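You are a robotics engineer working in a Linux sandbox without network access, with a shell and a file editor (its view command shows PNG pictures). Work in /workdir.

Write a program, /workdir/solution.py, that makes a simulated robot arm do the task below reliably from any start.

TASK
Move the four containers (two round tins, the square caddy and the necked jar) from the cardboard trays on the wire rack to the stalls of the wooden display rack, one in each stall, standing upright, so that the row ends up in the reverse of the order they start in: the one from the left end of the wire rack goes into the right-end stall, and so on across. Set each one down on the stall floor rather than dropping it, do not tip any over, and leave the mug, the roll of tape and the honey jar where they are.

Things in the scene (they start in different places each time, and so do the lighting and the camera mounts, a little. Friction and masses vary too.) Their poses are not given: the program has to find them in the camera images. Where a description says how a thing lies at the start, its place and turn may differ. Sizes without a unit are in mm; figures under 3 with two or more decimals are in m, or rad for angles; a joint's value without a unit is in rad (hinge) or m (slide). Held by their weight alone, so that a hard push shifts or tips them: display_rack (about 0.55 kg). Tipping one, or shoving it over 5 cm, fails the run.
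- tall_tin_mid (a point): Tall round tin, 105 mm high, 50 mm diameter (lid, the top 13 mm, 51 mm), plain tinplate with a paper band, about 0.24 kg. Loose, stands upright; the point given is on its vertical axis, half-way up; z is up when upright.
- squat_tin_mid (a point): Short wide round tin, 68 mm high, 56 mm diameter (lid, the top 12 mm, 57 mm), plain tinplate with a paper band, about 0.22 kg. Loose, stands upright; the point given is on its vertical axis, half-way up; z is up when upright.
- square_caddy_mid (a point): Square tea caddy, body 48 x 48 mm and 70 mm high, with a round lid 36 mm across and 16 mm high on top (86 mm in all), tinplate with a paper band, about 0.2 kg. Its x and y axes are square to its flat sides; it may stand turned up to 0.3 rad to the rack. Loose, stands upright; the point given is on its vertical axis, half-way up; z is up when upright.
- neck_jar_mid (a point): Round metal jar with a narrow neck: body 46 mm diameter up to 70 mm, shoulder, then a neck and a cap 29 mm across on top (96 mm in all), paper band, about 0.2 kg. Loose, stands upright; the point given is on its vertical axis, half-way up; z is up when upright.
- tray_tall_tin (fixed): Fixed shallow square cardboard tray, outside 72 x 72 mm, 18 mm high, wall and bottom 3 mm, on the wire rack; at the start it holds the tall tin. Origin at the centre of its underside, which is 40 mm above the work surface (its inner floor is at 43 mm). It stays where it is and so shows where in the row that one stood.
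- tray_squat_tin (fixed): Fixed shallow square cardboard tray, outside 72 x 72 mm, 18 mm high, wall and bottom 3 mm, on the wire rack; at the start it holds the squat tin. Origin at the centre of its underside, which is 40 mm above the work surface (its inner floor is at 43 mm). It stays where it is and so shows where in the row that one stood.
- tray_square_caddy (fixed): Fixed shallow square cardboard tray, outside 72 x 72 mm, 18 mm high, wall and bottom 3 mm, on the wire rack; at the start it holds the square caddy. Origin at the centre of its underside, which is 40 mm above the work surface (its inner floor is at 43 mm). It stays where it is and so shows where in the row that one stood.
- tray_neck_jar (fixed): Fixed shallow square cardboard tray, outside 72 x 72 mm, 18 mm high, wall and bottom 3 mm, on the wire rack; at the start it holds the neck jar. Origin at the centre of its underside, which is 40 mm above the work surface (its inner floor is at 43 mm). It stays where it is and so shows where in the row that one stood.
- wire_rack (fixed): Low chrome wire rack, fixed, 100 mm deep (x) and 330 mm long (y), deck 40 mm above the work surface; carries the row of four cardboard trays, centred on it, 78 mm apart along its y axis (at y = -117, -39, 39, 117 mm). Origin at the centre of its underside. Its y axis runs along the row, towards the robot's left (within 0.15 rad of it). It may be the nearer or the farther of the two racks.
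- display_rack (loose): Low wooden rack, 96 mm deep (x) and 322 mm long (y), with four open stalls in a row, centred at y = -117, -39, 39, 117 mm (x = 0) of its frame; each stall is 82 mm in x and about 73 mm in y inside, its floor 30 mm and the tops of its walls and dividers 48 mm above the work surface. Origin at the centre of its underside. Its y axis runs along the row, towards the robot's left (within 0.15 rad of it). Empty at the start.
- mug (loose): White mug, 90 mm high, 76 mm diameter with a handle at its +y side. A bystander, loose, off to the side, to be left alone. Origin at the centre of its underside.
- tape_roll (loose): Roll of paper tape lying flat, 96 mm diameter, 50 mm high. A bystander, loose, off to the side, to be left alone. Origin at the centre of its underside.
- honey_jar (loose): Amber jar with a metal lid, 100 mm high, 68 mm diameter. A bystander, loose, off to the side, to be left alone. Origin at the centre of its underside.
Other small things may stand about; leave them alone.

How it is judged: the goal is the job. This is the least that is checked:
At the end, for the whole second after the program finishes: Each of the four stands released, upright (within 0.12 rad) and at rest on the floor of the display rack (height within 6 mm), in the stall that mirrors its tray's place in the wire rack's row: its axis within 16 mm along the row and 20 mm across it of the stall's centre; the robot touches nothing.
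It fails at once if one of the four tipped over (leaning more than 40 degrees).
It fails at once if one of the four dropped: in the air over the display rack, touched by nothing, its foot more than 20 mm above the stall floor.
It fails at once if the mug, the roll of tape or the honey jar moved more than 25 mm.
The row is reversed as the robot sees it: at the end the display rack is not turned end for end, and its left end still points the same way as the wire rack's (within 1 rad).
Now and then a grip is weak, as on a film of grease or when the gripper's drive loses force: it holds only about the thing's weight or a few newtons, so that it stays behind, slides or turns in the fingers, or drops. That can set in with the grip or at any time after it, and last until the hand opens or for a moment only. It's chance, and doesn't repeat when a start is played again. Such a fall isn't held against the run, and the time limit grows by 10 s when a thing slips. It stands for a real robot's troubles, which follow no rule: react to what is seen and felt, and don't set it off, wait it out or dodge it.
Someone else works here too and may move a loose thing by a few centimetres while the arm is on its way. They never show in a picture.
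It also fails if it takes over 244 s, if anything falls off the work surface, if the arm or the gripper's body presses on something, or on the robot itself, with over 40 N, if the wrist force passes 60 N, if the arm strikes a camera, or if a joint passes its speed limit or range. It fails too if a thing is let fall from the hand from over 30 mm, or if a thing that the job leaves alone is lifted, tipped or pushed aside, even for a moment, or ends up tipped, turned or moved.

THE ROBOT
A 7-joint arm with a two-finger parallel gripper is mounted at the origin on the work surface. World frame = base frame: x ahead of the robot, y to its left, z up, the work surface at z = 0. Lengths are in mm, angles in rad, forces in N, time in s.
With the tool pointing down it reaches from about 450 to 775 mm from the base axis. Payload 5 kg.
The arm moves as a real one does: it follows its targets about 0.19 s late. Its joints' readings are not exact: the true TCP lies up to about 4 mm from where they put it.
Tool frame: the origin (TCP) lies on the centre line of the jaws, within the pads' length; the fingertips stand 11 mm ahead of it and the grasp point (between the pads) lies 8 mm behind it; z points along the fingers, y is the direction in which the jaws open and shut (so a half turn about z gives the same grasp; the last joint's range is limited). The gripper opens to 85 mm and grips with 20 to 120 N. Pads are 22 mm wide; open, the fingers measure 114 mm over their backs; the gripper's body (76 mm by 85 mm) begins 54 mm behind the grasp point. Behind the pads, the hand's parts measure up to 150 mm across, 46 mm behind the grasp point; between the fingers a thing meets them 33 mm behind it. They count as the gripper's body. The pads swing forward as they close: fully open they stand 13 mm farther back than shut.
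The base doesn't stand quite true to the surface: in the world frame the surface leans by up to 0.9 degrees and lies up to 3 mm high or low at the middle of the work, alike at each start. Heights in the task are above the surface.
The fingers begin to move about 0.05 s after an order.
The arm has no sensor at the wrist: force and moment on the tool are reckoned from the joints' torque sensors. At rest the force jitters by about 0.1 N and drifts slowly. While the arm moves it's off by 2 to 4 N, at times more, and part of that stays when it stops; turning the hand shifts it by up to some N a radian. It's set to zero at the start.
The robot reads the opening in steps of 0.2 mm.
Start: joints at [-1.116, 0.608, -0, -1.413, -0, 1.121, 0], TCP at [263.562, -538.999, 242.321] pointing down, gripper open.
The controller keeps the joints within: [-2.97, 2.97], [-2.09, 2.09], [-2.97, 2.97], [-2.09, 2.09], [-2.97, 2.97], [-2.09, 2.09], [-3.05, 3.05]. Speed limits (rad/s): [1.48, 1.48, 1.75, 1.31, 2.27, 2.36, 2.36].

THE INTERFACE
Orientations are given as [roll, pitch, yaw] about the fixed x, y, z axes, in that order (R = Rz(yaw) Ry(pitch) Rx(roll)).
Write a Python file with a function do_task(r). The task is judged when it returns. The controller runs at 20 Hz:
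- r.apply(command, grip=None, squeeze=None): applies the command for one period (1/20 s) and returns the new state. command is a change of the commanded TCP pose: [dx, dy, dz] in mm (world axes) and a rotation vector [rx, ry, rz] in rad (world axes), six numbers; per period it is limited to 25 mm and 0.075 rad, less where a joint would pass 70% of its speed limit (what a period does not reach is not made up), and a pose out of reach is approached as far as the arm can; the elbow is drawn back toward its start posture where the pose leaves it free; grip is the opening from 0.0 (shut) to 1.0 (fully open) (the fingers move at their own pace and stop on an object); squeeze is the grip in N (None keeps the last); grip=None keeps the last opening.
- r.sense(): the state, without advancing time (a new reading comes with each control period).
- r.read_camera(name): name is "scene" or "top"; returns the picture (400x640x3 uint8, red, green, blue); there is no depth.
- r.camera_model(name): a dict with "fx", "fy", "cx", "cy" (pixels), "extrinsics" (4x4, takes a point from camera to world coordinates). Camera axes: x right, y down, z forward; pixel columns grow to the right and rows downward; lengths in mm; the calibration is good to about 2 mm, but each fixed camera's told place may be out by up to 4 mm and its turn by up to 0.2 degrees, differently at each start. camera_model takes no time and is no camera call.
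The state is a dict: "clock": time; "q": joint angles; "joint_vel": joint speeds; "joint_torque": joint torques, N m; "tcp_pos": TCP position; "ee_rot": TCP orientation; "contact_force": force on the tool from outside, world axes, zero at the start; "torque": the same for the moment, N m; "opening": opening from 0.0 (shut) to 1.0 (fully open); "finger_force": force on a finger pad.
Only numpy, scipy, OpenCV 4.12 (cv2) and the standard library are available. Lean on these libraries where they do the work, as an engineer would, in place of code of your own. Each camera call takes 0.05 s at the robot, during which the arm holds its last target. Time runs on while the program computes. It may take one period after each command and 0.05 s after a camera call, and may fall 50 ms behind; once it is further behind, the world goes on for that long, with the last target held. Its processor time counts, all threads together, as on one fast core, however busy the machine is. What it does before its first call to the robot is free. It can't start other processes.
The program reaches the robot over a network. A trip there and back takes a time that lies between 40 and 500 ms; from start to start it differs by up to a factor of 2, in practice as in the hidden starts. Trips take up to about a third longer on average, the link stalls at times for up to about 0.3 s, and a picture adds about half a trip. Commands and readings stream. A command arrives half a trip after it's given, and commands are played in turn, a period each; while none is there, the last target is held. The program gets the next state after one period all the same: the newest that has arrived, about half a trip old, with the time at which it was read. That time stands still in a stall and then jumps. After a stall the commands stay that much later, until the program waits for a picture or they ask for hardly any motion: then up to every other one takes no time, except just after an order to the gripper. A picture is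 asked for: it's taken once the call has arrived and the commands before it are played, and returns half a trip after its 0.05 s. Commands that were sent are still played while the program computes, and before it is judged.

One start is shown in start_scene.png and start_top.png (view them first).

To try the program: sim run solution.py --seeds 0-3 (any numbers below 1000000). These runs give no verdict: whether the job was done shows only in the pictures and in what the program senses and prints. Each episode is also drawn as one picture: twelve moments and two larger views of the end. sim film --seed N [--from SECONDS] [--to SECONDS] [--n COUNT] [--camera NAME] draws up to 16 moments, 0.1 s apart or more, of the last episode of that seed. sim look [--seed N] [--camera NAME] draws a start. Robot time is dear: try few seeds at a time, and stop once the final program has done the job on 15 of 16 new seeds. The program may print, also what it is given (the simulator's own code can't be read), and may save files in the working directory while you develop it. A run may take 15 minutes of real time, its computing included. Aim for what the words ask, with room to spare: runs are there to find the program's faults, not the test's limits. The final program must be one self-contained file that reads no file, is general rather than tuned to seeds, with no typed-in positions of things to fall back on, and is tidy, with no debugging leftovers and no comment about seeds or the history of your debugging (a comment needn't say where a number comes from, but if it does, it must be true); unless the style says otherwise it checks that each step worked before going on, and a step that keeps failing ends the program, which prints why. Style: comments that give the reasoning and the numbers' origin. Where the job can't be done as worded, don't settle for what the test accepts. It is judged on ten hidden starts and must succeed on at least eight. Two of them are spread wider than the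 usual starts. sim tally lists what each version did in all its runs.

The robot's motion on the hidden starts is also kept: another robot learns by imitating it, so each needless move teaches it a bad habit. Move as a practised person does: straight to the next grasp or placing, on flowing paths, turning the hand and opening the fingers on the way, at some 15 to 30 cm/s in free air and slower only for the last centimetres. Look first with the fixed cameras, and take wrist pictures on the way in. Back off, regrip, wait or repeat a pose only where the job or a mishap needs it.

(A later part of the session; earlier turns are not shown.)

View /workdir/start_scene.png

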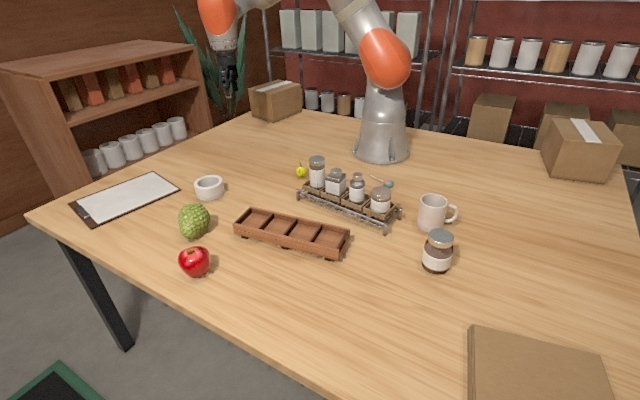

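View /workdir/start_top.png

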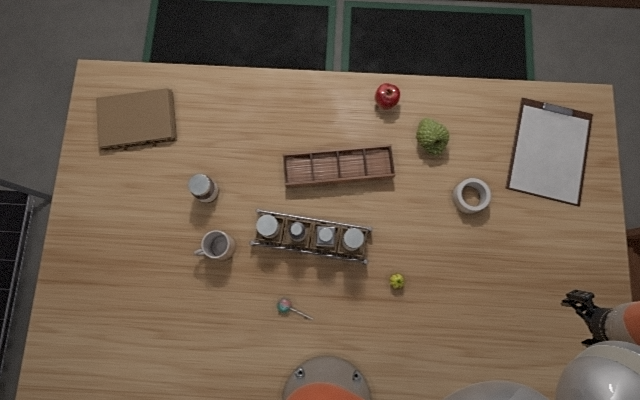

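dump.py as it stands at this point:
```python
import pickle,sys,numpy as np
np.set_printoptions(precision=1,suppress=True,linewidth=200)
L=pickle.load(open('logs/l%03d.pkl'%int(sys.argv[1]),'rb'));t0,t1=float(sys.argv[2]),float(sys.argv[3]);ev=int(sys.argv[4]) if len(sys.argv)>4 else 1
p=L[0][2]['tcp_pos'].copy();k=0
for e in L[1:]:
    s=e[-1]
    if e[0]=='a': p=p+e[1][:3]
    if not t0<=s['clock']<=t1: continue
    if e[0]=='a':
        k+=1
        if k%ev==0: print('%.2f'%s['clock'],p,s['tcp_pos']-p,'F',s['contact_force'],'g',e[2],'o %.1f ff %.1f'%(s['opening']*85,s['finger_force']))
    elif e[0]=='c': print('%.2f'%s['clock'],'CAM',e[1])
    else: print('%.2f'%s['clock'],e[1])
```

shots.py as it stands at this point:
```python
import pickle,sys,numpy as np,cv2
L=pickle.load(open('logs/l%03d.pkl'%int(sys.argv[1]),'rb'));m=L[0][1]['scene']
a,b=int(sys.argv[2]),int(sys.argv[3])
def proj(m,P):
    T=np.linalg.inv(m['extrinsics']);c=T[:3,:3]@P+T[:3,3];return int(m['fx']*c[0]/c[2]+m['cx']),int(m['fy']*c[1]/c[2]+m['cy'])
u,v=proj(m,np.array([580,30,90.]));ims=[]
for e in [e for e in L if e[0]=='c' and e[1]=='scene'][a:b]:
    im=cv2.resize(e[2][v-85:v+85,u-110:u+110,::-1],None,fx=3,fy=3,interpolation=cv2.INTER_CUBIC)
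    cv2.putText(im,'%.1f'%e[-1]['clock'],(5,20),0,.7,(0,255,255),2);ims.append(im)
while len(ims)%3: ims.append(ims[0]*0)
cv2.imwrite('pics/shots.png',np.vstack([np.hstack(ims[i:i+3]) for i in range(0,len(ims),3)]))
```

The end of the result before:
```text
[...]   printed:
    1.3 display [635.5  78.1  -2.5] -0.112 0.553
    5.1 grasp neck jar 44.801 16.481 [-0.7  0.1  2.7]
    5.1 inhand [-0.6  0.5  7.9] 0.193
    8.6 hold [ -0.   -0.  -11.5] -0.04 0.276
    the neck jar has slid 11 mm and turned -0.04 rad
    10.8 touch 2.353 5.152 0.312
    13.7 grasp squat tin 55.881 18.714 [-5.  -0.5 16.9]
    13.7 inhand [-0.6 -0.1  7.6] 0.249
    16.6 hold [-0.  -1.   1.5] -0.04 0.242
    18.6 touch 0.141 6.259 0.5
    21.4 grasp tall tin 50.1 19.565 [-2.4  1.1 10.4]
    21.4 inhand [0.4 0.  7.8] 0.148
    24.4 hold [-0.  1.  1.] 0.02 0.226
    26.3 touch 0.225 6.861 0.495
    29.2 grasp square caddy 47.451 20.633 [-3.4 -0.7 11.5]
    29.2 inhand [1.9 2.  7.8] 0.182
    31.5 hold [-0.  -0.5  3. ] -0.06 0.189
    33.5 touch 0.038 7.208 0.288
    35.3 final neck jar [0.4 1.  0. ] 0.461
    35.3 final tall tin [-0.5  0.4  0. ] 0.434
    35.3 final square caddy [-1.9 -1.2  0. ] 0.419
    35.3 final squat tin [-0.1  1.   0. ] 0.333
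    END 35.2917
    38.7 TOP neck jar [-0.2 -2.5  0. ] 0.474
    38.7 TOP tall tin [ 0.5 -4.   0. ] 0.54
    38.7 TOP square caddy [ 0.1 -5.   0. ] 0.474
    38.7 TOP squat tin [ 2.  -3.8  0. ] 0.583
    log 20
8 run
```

```bash
cd /workdir; python3 dump.py 15 13.2 20 2; python3 dump.py 15 24.7 27 2; python3 dump.py 16 9 11; python3 shots.py 15 1 10; sim film --seed 6 --from 17 --to 20 --n 16
```

View /workdir/pics/shots.png

```text
13.93 CAM scene
13.93 ('grasp', 'square caddy', 47.69156908665105, 20.16651213169098, array([-0.6, -4. , 11. ]))
13.93 ('inhand', array([1.4, 0.5, 7.7]), np.float32(0.11585463))
14.04 ('track', array([ 0.8, -0.8,  0. ]), np.float64(0.0), np.float32(0.5817997), array([ 0.8, -0.8,  0. ]), np.float32(0.5817997), np.float64(0.8804347826086957))
14.12 [550.8 123.1  97.9] [ 0.2 -0.1 -4.2] F [-0.6 -4.1 11.1] g 0.0 o 47.7 ff 20.2
14.17 [550.8 123.1 111.4] [  0.1  -0.1 -17.7] F [-0.6 -4.1 11.2] g 0.0 o 47.7 ff 20.2
14.34 [550.8 123.1 133.9] [  0.2  -0.1 -40.1] F [-0.5 -4.  11.1] g 0.0 o 47.7 ff 20.2
14.43 [550.8 123.1 161.8] [  0.1  -0.1 -68. ] F [-0.5 -4.  11. ] g 0.0 o 47.7 ff 20.2
14.53 [550.8 123.1 189.7] [  0.2  -0.  -96. ] F [-0.6 -4.  11.1] g 0.0 o 47.7 ff 20.2
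14.59 [550.9 123.1 214.4] [   0.1   -0.  -120.6] F [ 0.4 -3.5  4.7] g 0.0 o 47.7 ff 19.7
14.59 [553.  119.9 231. ] [  -2.     3.1 -137.2] F [ 0.4 -3.5  4.7] g 0.0 o 47.7 ff 19.7
14.82 [558.7 111.2 240.7] [  -8.    11.8 -134.5] F [-0.3 -1.5 -1.4] g 0.0 o 47.7 ff 21.0
14.93 [568.4  96.7 244.1] [ -17.6   26.4 -125. ] F [ 1.8 -2.3 -4.8] g 0.0 o 47.7 ff 21.0
15.03 [581.7  76.6 240.8] [ -30.6   46.6 -107.8] F [ 0.7 -2.  -0.5] g 0.0 o 47.7 ff 21.0
15.13 [596.4  54.3 232.5] [-45.5  68.8 -89.3] F [ 2.  -1.  -4.7] g 0.0 o 47.7 ff 21.0
15.23 [610.9  32.5 222.7] [-60.1  90.6 -64.8] F [ 1.7 -1.8 -4.4] g 0.0 o 47.7 ff 21.0
15.32 [625.4  10.7 212.9] [-74.3 112.5 -35.1] F [ 1.4 -1.2 -2.7] g 0.0 o 47.7 ff 21.0
15.43 [639.8 -11.1 203. ] [-88.2 134.1  -2.7] F [ 1.6 -0.9 -1.3] g 0.0 o 47.7 ff 21.0
15.52 [654.3 -33.  193.2] [-101.3  153.7   24.4] F [-0.2 -1.5 -0.1] g 0.0 o 47.7 ff 21.0
15.62 [668.6 -54.6 182.8] [-111.6  169.1   48.3] F [ 1.3 -0.  -0.4] g 0.0 o 47.7 ff 21.0
15.72 [682.4 -75.3 169.9] [-117.8  178.6   68.5] F [ 0.   1.2 -1.8] g 0.0 o 47.7 ff 21.0
15.79 [694.1 -93.  154.1] [-121.7  184.6   85.6] F [ 0.9 -1.  -0.6] g 0.0 o 47.7 ff 21.0
15.93 [ 701.3 -103.8  137.1] [-111.4  169.5   97.5] F [-0.4 -1.9 -1.7] g 0.0 o 47.7 ff 21.0
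16.02 [ 703.4 -107.   124.3] [-100.7  153.5  103.4] F [ 0.3 -1.3 -1.6] g 0.0 o 47.7 ff 21.0
16.12 [ 703.6 -107.2  119.8] [-86.6 132.3  99. ] F [ 1.1 -1.8 -1.7] g 0.0 o 47.7 ff 21.0
16.22 [ 703.6 -107.2  119.8] [-72.1 110.5  89.5] F [-0.1 -1.  -1.6] g 0.0 o 47.7 ff 21.0
16.28 [ 703.6 -107.2  119.8] [-62.4  96.   83.1] F [ 0.2 -2.4 -3.2] g 0.0 o 47.7 ff 21.0
16.38 [ 703.6 -107.2  119.8] [-49.2  76.1  74. ] F [ 1.1 -2.1 -2.5] g 0.0 o 47.7 ff 21.0
17.28 CAM scene
17.28 ('hold', array([-0. , -0.5,  2. ]), np.float64(0.18), np.float32(0.090840675))
17.38 ('track', array([0., 0., 0.]), np.float64(0.0), np.float32(0.48654357), array([0., 0., 0.]), np.float32(0.48654357), np.float64(0.7608695652173914))
17.49 [ 703.6 -107.4  119.5] [-0.1  0.2  0.2] F [ 1.2 -0.5 -2.3] g 0.0 o 47.7 ff 21.0
17.59 [ 703.5 -107.5  119.2] [-0.1  0.3  0.4] F [ 1.  -0.4 -2.4] g 0.0 o 47.7 ff 21.0
17.68 [ 703.5 -107.7  118.9] [-0.   0.5  0.7] F [ 1.1 -0.4 -2.5] g 0.0 o 47.7 ff 21.0
17.79 [ 703.5 -107.8  118.6] [-0.   0.6  1. ] F [ 1.  -0.5 -2.5] g 0.0 o 47.7 ff 21.0
17.89 [ 703.5 -108.   117.9] [-0.   0.8  1.7] F [ 1.1 -0.5 -2.6] g 0.0 o 47.7 ff 21.0
18.00 [ 703.5 -108.2  116.7] [-0.   0.8  2.9] F [ 0.1 -1.3 -3.4] g 0.0 o 47.7 ff 21.0
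18.07 [ 703.5 -108.4  113.3] [-0.   1.   6.1] F [ 0.5 -1.4 -2.6] g 0.0 o 47.7 ff 21.0
18.18 [ 703.5 -108.5  107. ] [-0.   1.  12.2] F [ 1.1 -0.5 -0.9] g 0.0 o 47.7 ff 21.0
18.26 [ 703.5 -108.5   98. ] [-0.1  0.9 21. ] F [ 0.6 -1.2 -1.1] g 0.0 o 47.7 ff 21.0
18.38 [ 703.5 -108.5   90.4] [-0.1  0.8 28.2] F [ 1.1 -1.1 -1.8] g 0.0 o 47.7 ff 21.0
18.47 [ 703.5 -108.5   85.7] [-0.1  0.7 32.5] F [ 0.6 -1.8 -2.3] g 0.0 o 47.7 ff 21.0
18.58 [ 703.5 -108.5   84. ] [-0.1  0.4 33.5] F [ 0.7 -1.7 -2.3] g 0.0 o 47.7 ff 21.0
18.68 [ 703.5 -108.5   83.7] [-0.1  0.3 32. ] F [ 1.5 -1.4 -1.8] g 0.0 o 47.7 ff 21.0
18.73 [ 703.5 -108.5   83.5] [-0.   0.3 31.1] F [ 1.4 -1.7 -2.2] g 0.0 o 47.7 ff 21.0
18.89 [ 703.5 -108.5   83.2] [ 0.   0.2 22.4] F [ 2.2 -1.9 -2.5] g 0.0 o 47.7 ff 21.0
19.00 [ 703.5 -108.5   83. ] [-0.   0.1 14.6] F [ 0.9 -1.8 -3.1] g 0.0 o 47.7 ff 21.0
19.08 [ 703.5 -108.5   82.7] [0.2 0.3 9.9] F [ 2.   5.4 14.2] g 0.0 o 47.5 ff 18.2
19.08 ('touch', np.float64(12.637025983041042), np.float64(16.606587048875316), np.float64(1.2439341404588184))
19.18 [ 703.5 -108.5   92.6] [ 0.5  0.4 -3.9] F [ 2.6  4.4 11.6] g 1.0 o 47.5 ff 18.5
19.29 [ 703.5 -108.5   93.9] [ 0.4  0.3 -8.1] F [ 1.8  3.4 11.3] g 1.0 o 47.5 ff 18.8
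19.39 [ 703.5 -108.5  102.7] [  0.5   0.3 -17.7] F [-1.9  5.9 26. ] g 1.0 o 47.5 ff 20.6
19.48 [ 703.  -108.2  119.9] [  1.1   0.2 -35. ] F [-3.7  6.6 32.4] g 1.0 o 47.5 ff 21.4
19.54 [ 697.3 -105.5  136.4] [  6.9  -2.6 -51.7] F [-3.9  6.7 35.7] g 1.0 o 47.5 ff 21.9
19.67 [685.  -99.8 148.5] [ 19.   -8.4 -63.8] F [ 2.4 -1.8 -1.8] g 1.0 o 51.1 ff 0.0
19.79 [666.  -90.9 156.1] [ 37.5 -17.6 -67.2] F [ 1.5 -1.3  0.8] g 1.0 o 68.9 ff 0.0
19.86 [645.5 -81.3 159. ] [ 58.  -27.1 -68. ] F [ 0.8 -1.3  0.1] g 1.0 o 77.8 ff 0.0
19.99 [625.7 -72.1 159.1] [ 77.7 -36.4 -60.5] F [ 0.1 -0.7 -1.6] g 1.0 o 85.0 ff 0.0
24.71 CAM scene
24.71 ('hold', array([-0. ,  1.5, -1. ]), np.float64(-0.02), np.float32(0.1953521))
24.84 ('track', array([ 0. , -0.8,  0. ]), np.float64(0.005999999999999998), np.float32(0.31448087), array([ 0. , -0.8,  0. ]), np.float32(0.31448087), np.float64(0.5253623188405797))
24.92 [710.6  39.8 108.5] [-0.   0.5  1.3] F [ 0.7 -2.2 -1.3] g 0.0 o 55.6 ff 21.7
25.07 [710.5  39.5 104.3] [-0.   0.7  5.4] F [ 0.8 -2.2 -1.1] g 0.0 o 55.6 ff 21.7
25.19 [710.5  39.4  97.2] [-0.   0.8 12.5] F [ 0.8 -2.2 -1.1] g 0.0 o 55.6 ff 21.7
25.29 [710.5  39.4  87.9] [-0.   0.8 21.8] F [ 0.7 -2.1 -1.1] g 0.0 o 55.6 ff 21.7
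25.38 [710.5  39.4  80.6] [ 0.   0.8 29.2] F [ 0.7 -2.1 -1.1] g 0.0 o 55.6 ff 21.7
25.49 [710.5  39.4  76.1] [ 0.   0.6 33.4] F [ 0.8 -2.2 -1. ] g 0.0 o 55.6 ff 21.7
25.59 [710.5  39.4  74.4] [-0.   0.4 33.8] F [ 1.6 -0.8 -1.2] g 0.0 o 55.6 ff 21.7
25.67 [710.5  39.4  74.1] [-0.   0.3 32.4] F [ 1.5 -1.1 -1. ] g 0.0 o 55.6 ff 21.7
25.76 [710.5  39.4  73.9] [ 0.   0.1 28.8] F [ 1.5 -1.9 -0.7] g 0.0 o 55.6 ff 21.7
25.88 [710.5  39.4  73.6] [ 0.   0.  20.4] F [ 0.5 -0.8 -1.9] g 0.0 o 55.6 ff 21.7
25.98 [710.5  39.4  73.4] [-0.   0.  13.8] F [ 0.2 -2.1 -1.5] g 0.0 o 55.6 ff 21.7
26.01 [710.5  39.4  73.1] [-0.   0.  11.8] F [ 0.9 -1.7 -2.6] g 0.0 o 55.6 ff 21.7
26.19 [710.5  39.4  72.9] [-0.1 -0.   4. ] F [ 1.7 -1.2 -2.3] g 0.0 o 55.6 ff 21.7
26.24 ('touch', np.float64(4.027508973921016), np.float64(14.010093177304476), np.float64(0.8541486528251936))
26.28 [710.5  39.4  75.9] [ 0.1 -0.  -0.2] F [-2.3 -2.1 18.9] g 1.0 o 55.6 ff 22.6
26.39 [710.5  39.4  75.9] [ 0.5  0.  -0.4] F [-4.9 -2.2 30.5] g 1.0 o 55.6 ff 23.3
26.47 [710.5  39.4  80.4] [ 0.5  0.1 -5. ] F [-6.  -1.7 35.3] g 1.0 o 55.6 ff 23.7
26.55 [710.5  39.4  93.7] [  0.6   0.1 -18.4] F [-7.3 -2.  40.6] g 1.0 o 55.6 ff 24.1
26.68 [707.8  39.5 113.6] [  3.5   0.  -38.3] F [-8.4 -1.6 47.2] g 1.0 o 55.6 ff 24.7
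26.78 [698.1  39.8 131.4] [ 13.2  -0.3 -56.6] F [-0.9 -0.6 -0.9] g 1.0 o 58.0 ff 0.0
26.89 [681.9  40.3 146.4] [ 28.7  -0.9 -71.9] F [ 0.3 -0.8  0.9] g 1.0 o 73.2 ff 0.0
26.98 [660.8  40.9 158.2] [ 49.7  -1.5 -82.6] F [ 1.  -1.5 -0.3] g 1.0 o 83.8 ff 0.0
9.00 [695.5  20.5  98.4] [-0.   0.8 28.4] F [ 1.2  3.7 -2. ] g 0.0 o 44.6 ff 20.6
9.04 [695.5  20.5  95.9] [-0.   0.7 30.9] F [ 1.1  3.5 -1.8] g 0.0 o 44.6 ff 20.5
9.09 [695.5  20.5  94. ] [-0.   0.7 32.6] F [ 1.3  3.3 -1.7] g 0.0 o 44.6 ff 20.5
9.16 [695.5  20.5  93.2] [-0.1  0.5 32.8] F [ 1.1  4.1 -0.7] g 0.0 o 44.6 ff 20.5
9.21 [695.5  20.5  92.4] [-0.   0.4 32.8] F [0.4 4.1 0.2] g 0.0 o 44.6 ff 20.5
9.26 [695.5  20.5  92.3] [ 0.   0.3 31.5] F [ 0.2  2.8 -1.1] g 0.0 o 44.6 ff 20.5
9.32 [695.5  20.5  92.2] [-0.   0.2 29.2] F [-0.1  2.4 -1.2] g 0.0 o 44.6 ff 20.5
9.37 [695.5  20.5  92. ] [ 0.   0.1 26.6] F [ 0.1  2.8 -0.6] g 0.0 o 44.6 ff 20.5
9.40 [695.5  20.5  91.9] [ 0.   0.2 24.5] F [-0.1  3.9 -0.4] g 0.0 o 44.6 ff 20.5
9.44 [695.5  20.5  91.8] [ 0.   0.1 21.7] F [1.  2.2 0.4] g 0.0 o 44.6 ff 20.5
9.49 [695.5  20.5  91.7] [-0.  0. 18.] F [ 0.1  2.7 -1.3] g 0.0 o 44.6 ff 20.5
9.54 [695.5  20.5  91.5] [-0.   0.  14.5] F [ 0.   2.4 -2.1] g 0.0 o 44.6 ff 20.5
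9.58 [695.5  20.5  91.4] [-0.1  0.  11.8] F [ 0.9  1.5 -2.1] g 0.0 o 44.6 ff 20.5
9.63 [695.5  20.5  91.3] [-0.1  0.   9. ] F [ 1.9  2.1 -2. ] g 0.0 o 44.6 ff 20.6
9.68 [695.5  20.5  91.2] [-0.1 -0.   6.7] F [ 1.1  2.7 -2. ] g 0.0 o 44.6 ff 20.5
9.73 [695.5  20.5  91. ] [-0.1 -0.   4.9] F [ 0.1  2.  -3.5] g 0.0 o 44.6 ff 20.6
9.76 [695.5  20.5  90.9] [-0.1  0.   4.3] F [ 0.9  2.4 -2.4] g 0.0 o 44.6 ff 20.5
9.79 [695.5  20.5  90.8] [-0.2 -0.   3.6] F [ 1.2  1.9 -2.3] g 0.0 o 44.6 ff 20.6
9.84 [695.5  20.5  90.7] [-0.1 -0.   2.9] F [ 1.5  2.5 -1.7] g 0.0 o 44.6 ff 20.5
9.97 [695.5  20.5  90.5] [-0. -0.  2.] F [1.2 1.6 1.8] g 0.0 o 44.6 ff 20.9
10.02 [695.5  20.5  90.4] [-0.  -0.1  1.9] F [0.7 1.7 2.2] g 0.0 o 44.6 ff 21.1
10.07 [695.5  20.5  90.3] [ 0.1 -0.1  1.8] F [0.5 2.4 2.5] g 0.0 o 44.6 ff 21.2
10.12 [695.5  20.5  90.2] [ 0.  -0.   1.8] F [0.4 2.5 2.5] g 0.0 o 44.6 ff 21.4
10.16 [695.5  20.5  90. ] [ 0.  -0.   1.8] F [0.1 2.6 3. ] g 0.0 o 44.6 ff 21.5
10.21 [695.5  20.5  89.9] [ 0.1 -0.   1.8] F [0.4 3.1 3.1] g 0.0 o 44.6 ff 21.7
10.27 [695.5  20.5  89.8] [0.  0.  1.7] F [-0.   2.8  3. ] g 0.0 o 44.6 ff 21.8
10.31 [695.5  20.5  89.7] [ 0.1 -0.   1.7] F [-0.   2.7  3.3] g 0.0 o 44.6 ff 21.9
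10.31 ('touch', np.float64(2.4934681669746226), np.float64(5.126175763101379), np.float64(0.7538517600936611))
10.36 [695.5  20.5  91.4] [ 0.1  0.  -0.1] F [-0.2  2.7  3.1] g 1.0 o 44.6 ff 22.0
10.40 [695.5  20.5  91.4] [ 0.   0.  -0.3] F [-0.5  2.5  3.3] g 1.0 o 44.6 ff 22.1
10.45 [695.5  20.5  91.4] [ 0.  -0.  -0.4] F [-0.7  2.5  3.4] g 1.0 o 44.6 ff 22.3
10.52 [695.5  20.5  92.7] [ 0.1  0.  -1.8] F [-0.6  2.7  3.9] g 1.0 o 44.6 ff 22.4
10.57 [695.5  20.5  95.7] [ 0.  -0.  -4.9] F [-0.3  3.   3.7] g 1.0 o 44.6 ff 22.5
10.62 [695.5  20.5 101. ] [  0.1  -0.  -10.4] F [-0.5  3.1  3.6] g 1.0 o 44.6 ff 22.6
10.67 [695.5  20.5 108.4] [  0.1  -0.  -17.9] F [-0.3  2.8  3.4] g 1.0 o 44.6 ff 22.7
10.70 [695.5  20.5 118. ] [  0.1   0.  -27.6] F [-0.3  2.9  3.3] g 1.0 o 44.6 ff 22.8
10.75 [695.1  20.7 128.9] [  0.5  -0.1 -38.6] F [-0.8  3.   3. ] g 1.0 o 44.6 ff 22.7
10.79 [693.1  21.4 138.5] [  2.4  -0.9 -48.3] F [-0.6  2.8  2.7] g 1.0 o 44.6 ff 21.0
10.84 [689.5  22.6 147.3] [  6.   -2.1 -57.2] F [-0.6  2.7  0.4] g 1.0 o 46.0 ff 0.0
10.90 [684.3  24.5 155.2] [ 11.1  -3.9 -64.9] F [-0.7  3.7  0.9] g 1.0 o 54.2 ff 0.0
10.93 [677.6  26.8 162.1] [ 17.9  -6.3 -71.6] F [-0.2  3.9  0.4] g 1.0 o 59.0 ff 0.0
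10.98 [668.7  29.9 168.5] [ 26.8  -9.4 -77.7] F [0.3 3.5 0.5] g 1.0 o 66.2 ff 0.0
picture: /workdir/pics/part_0_6.png
```

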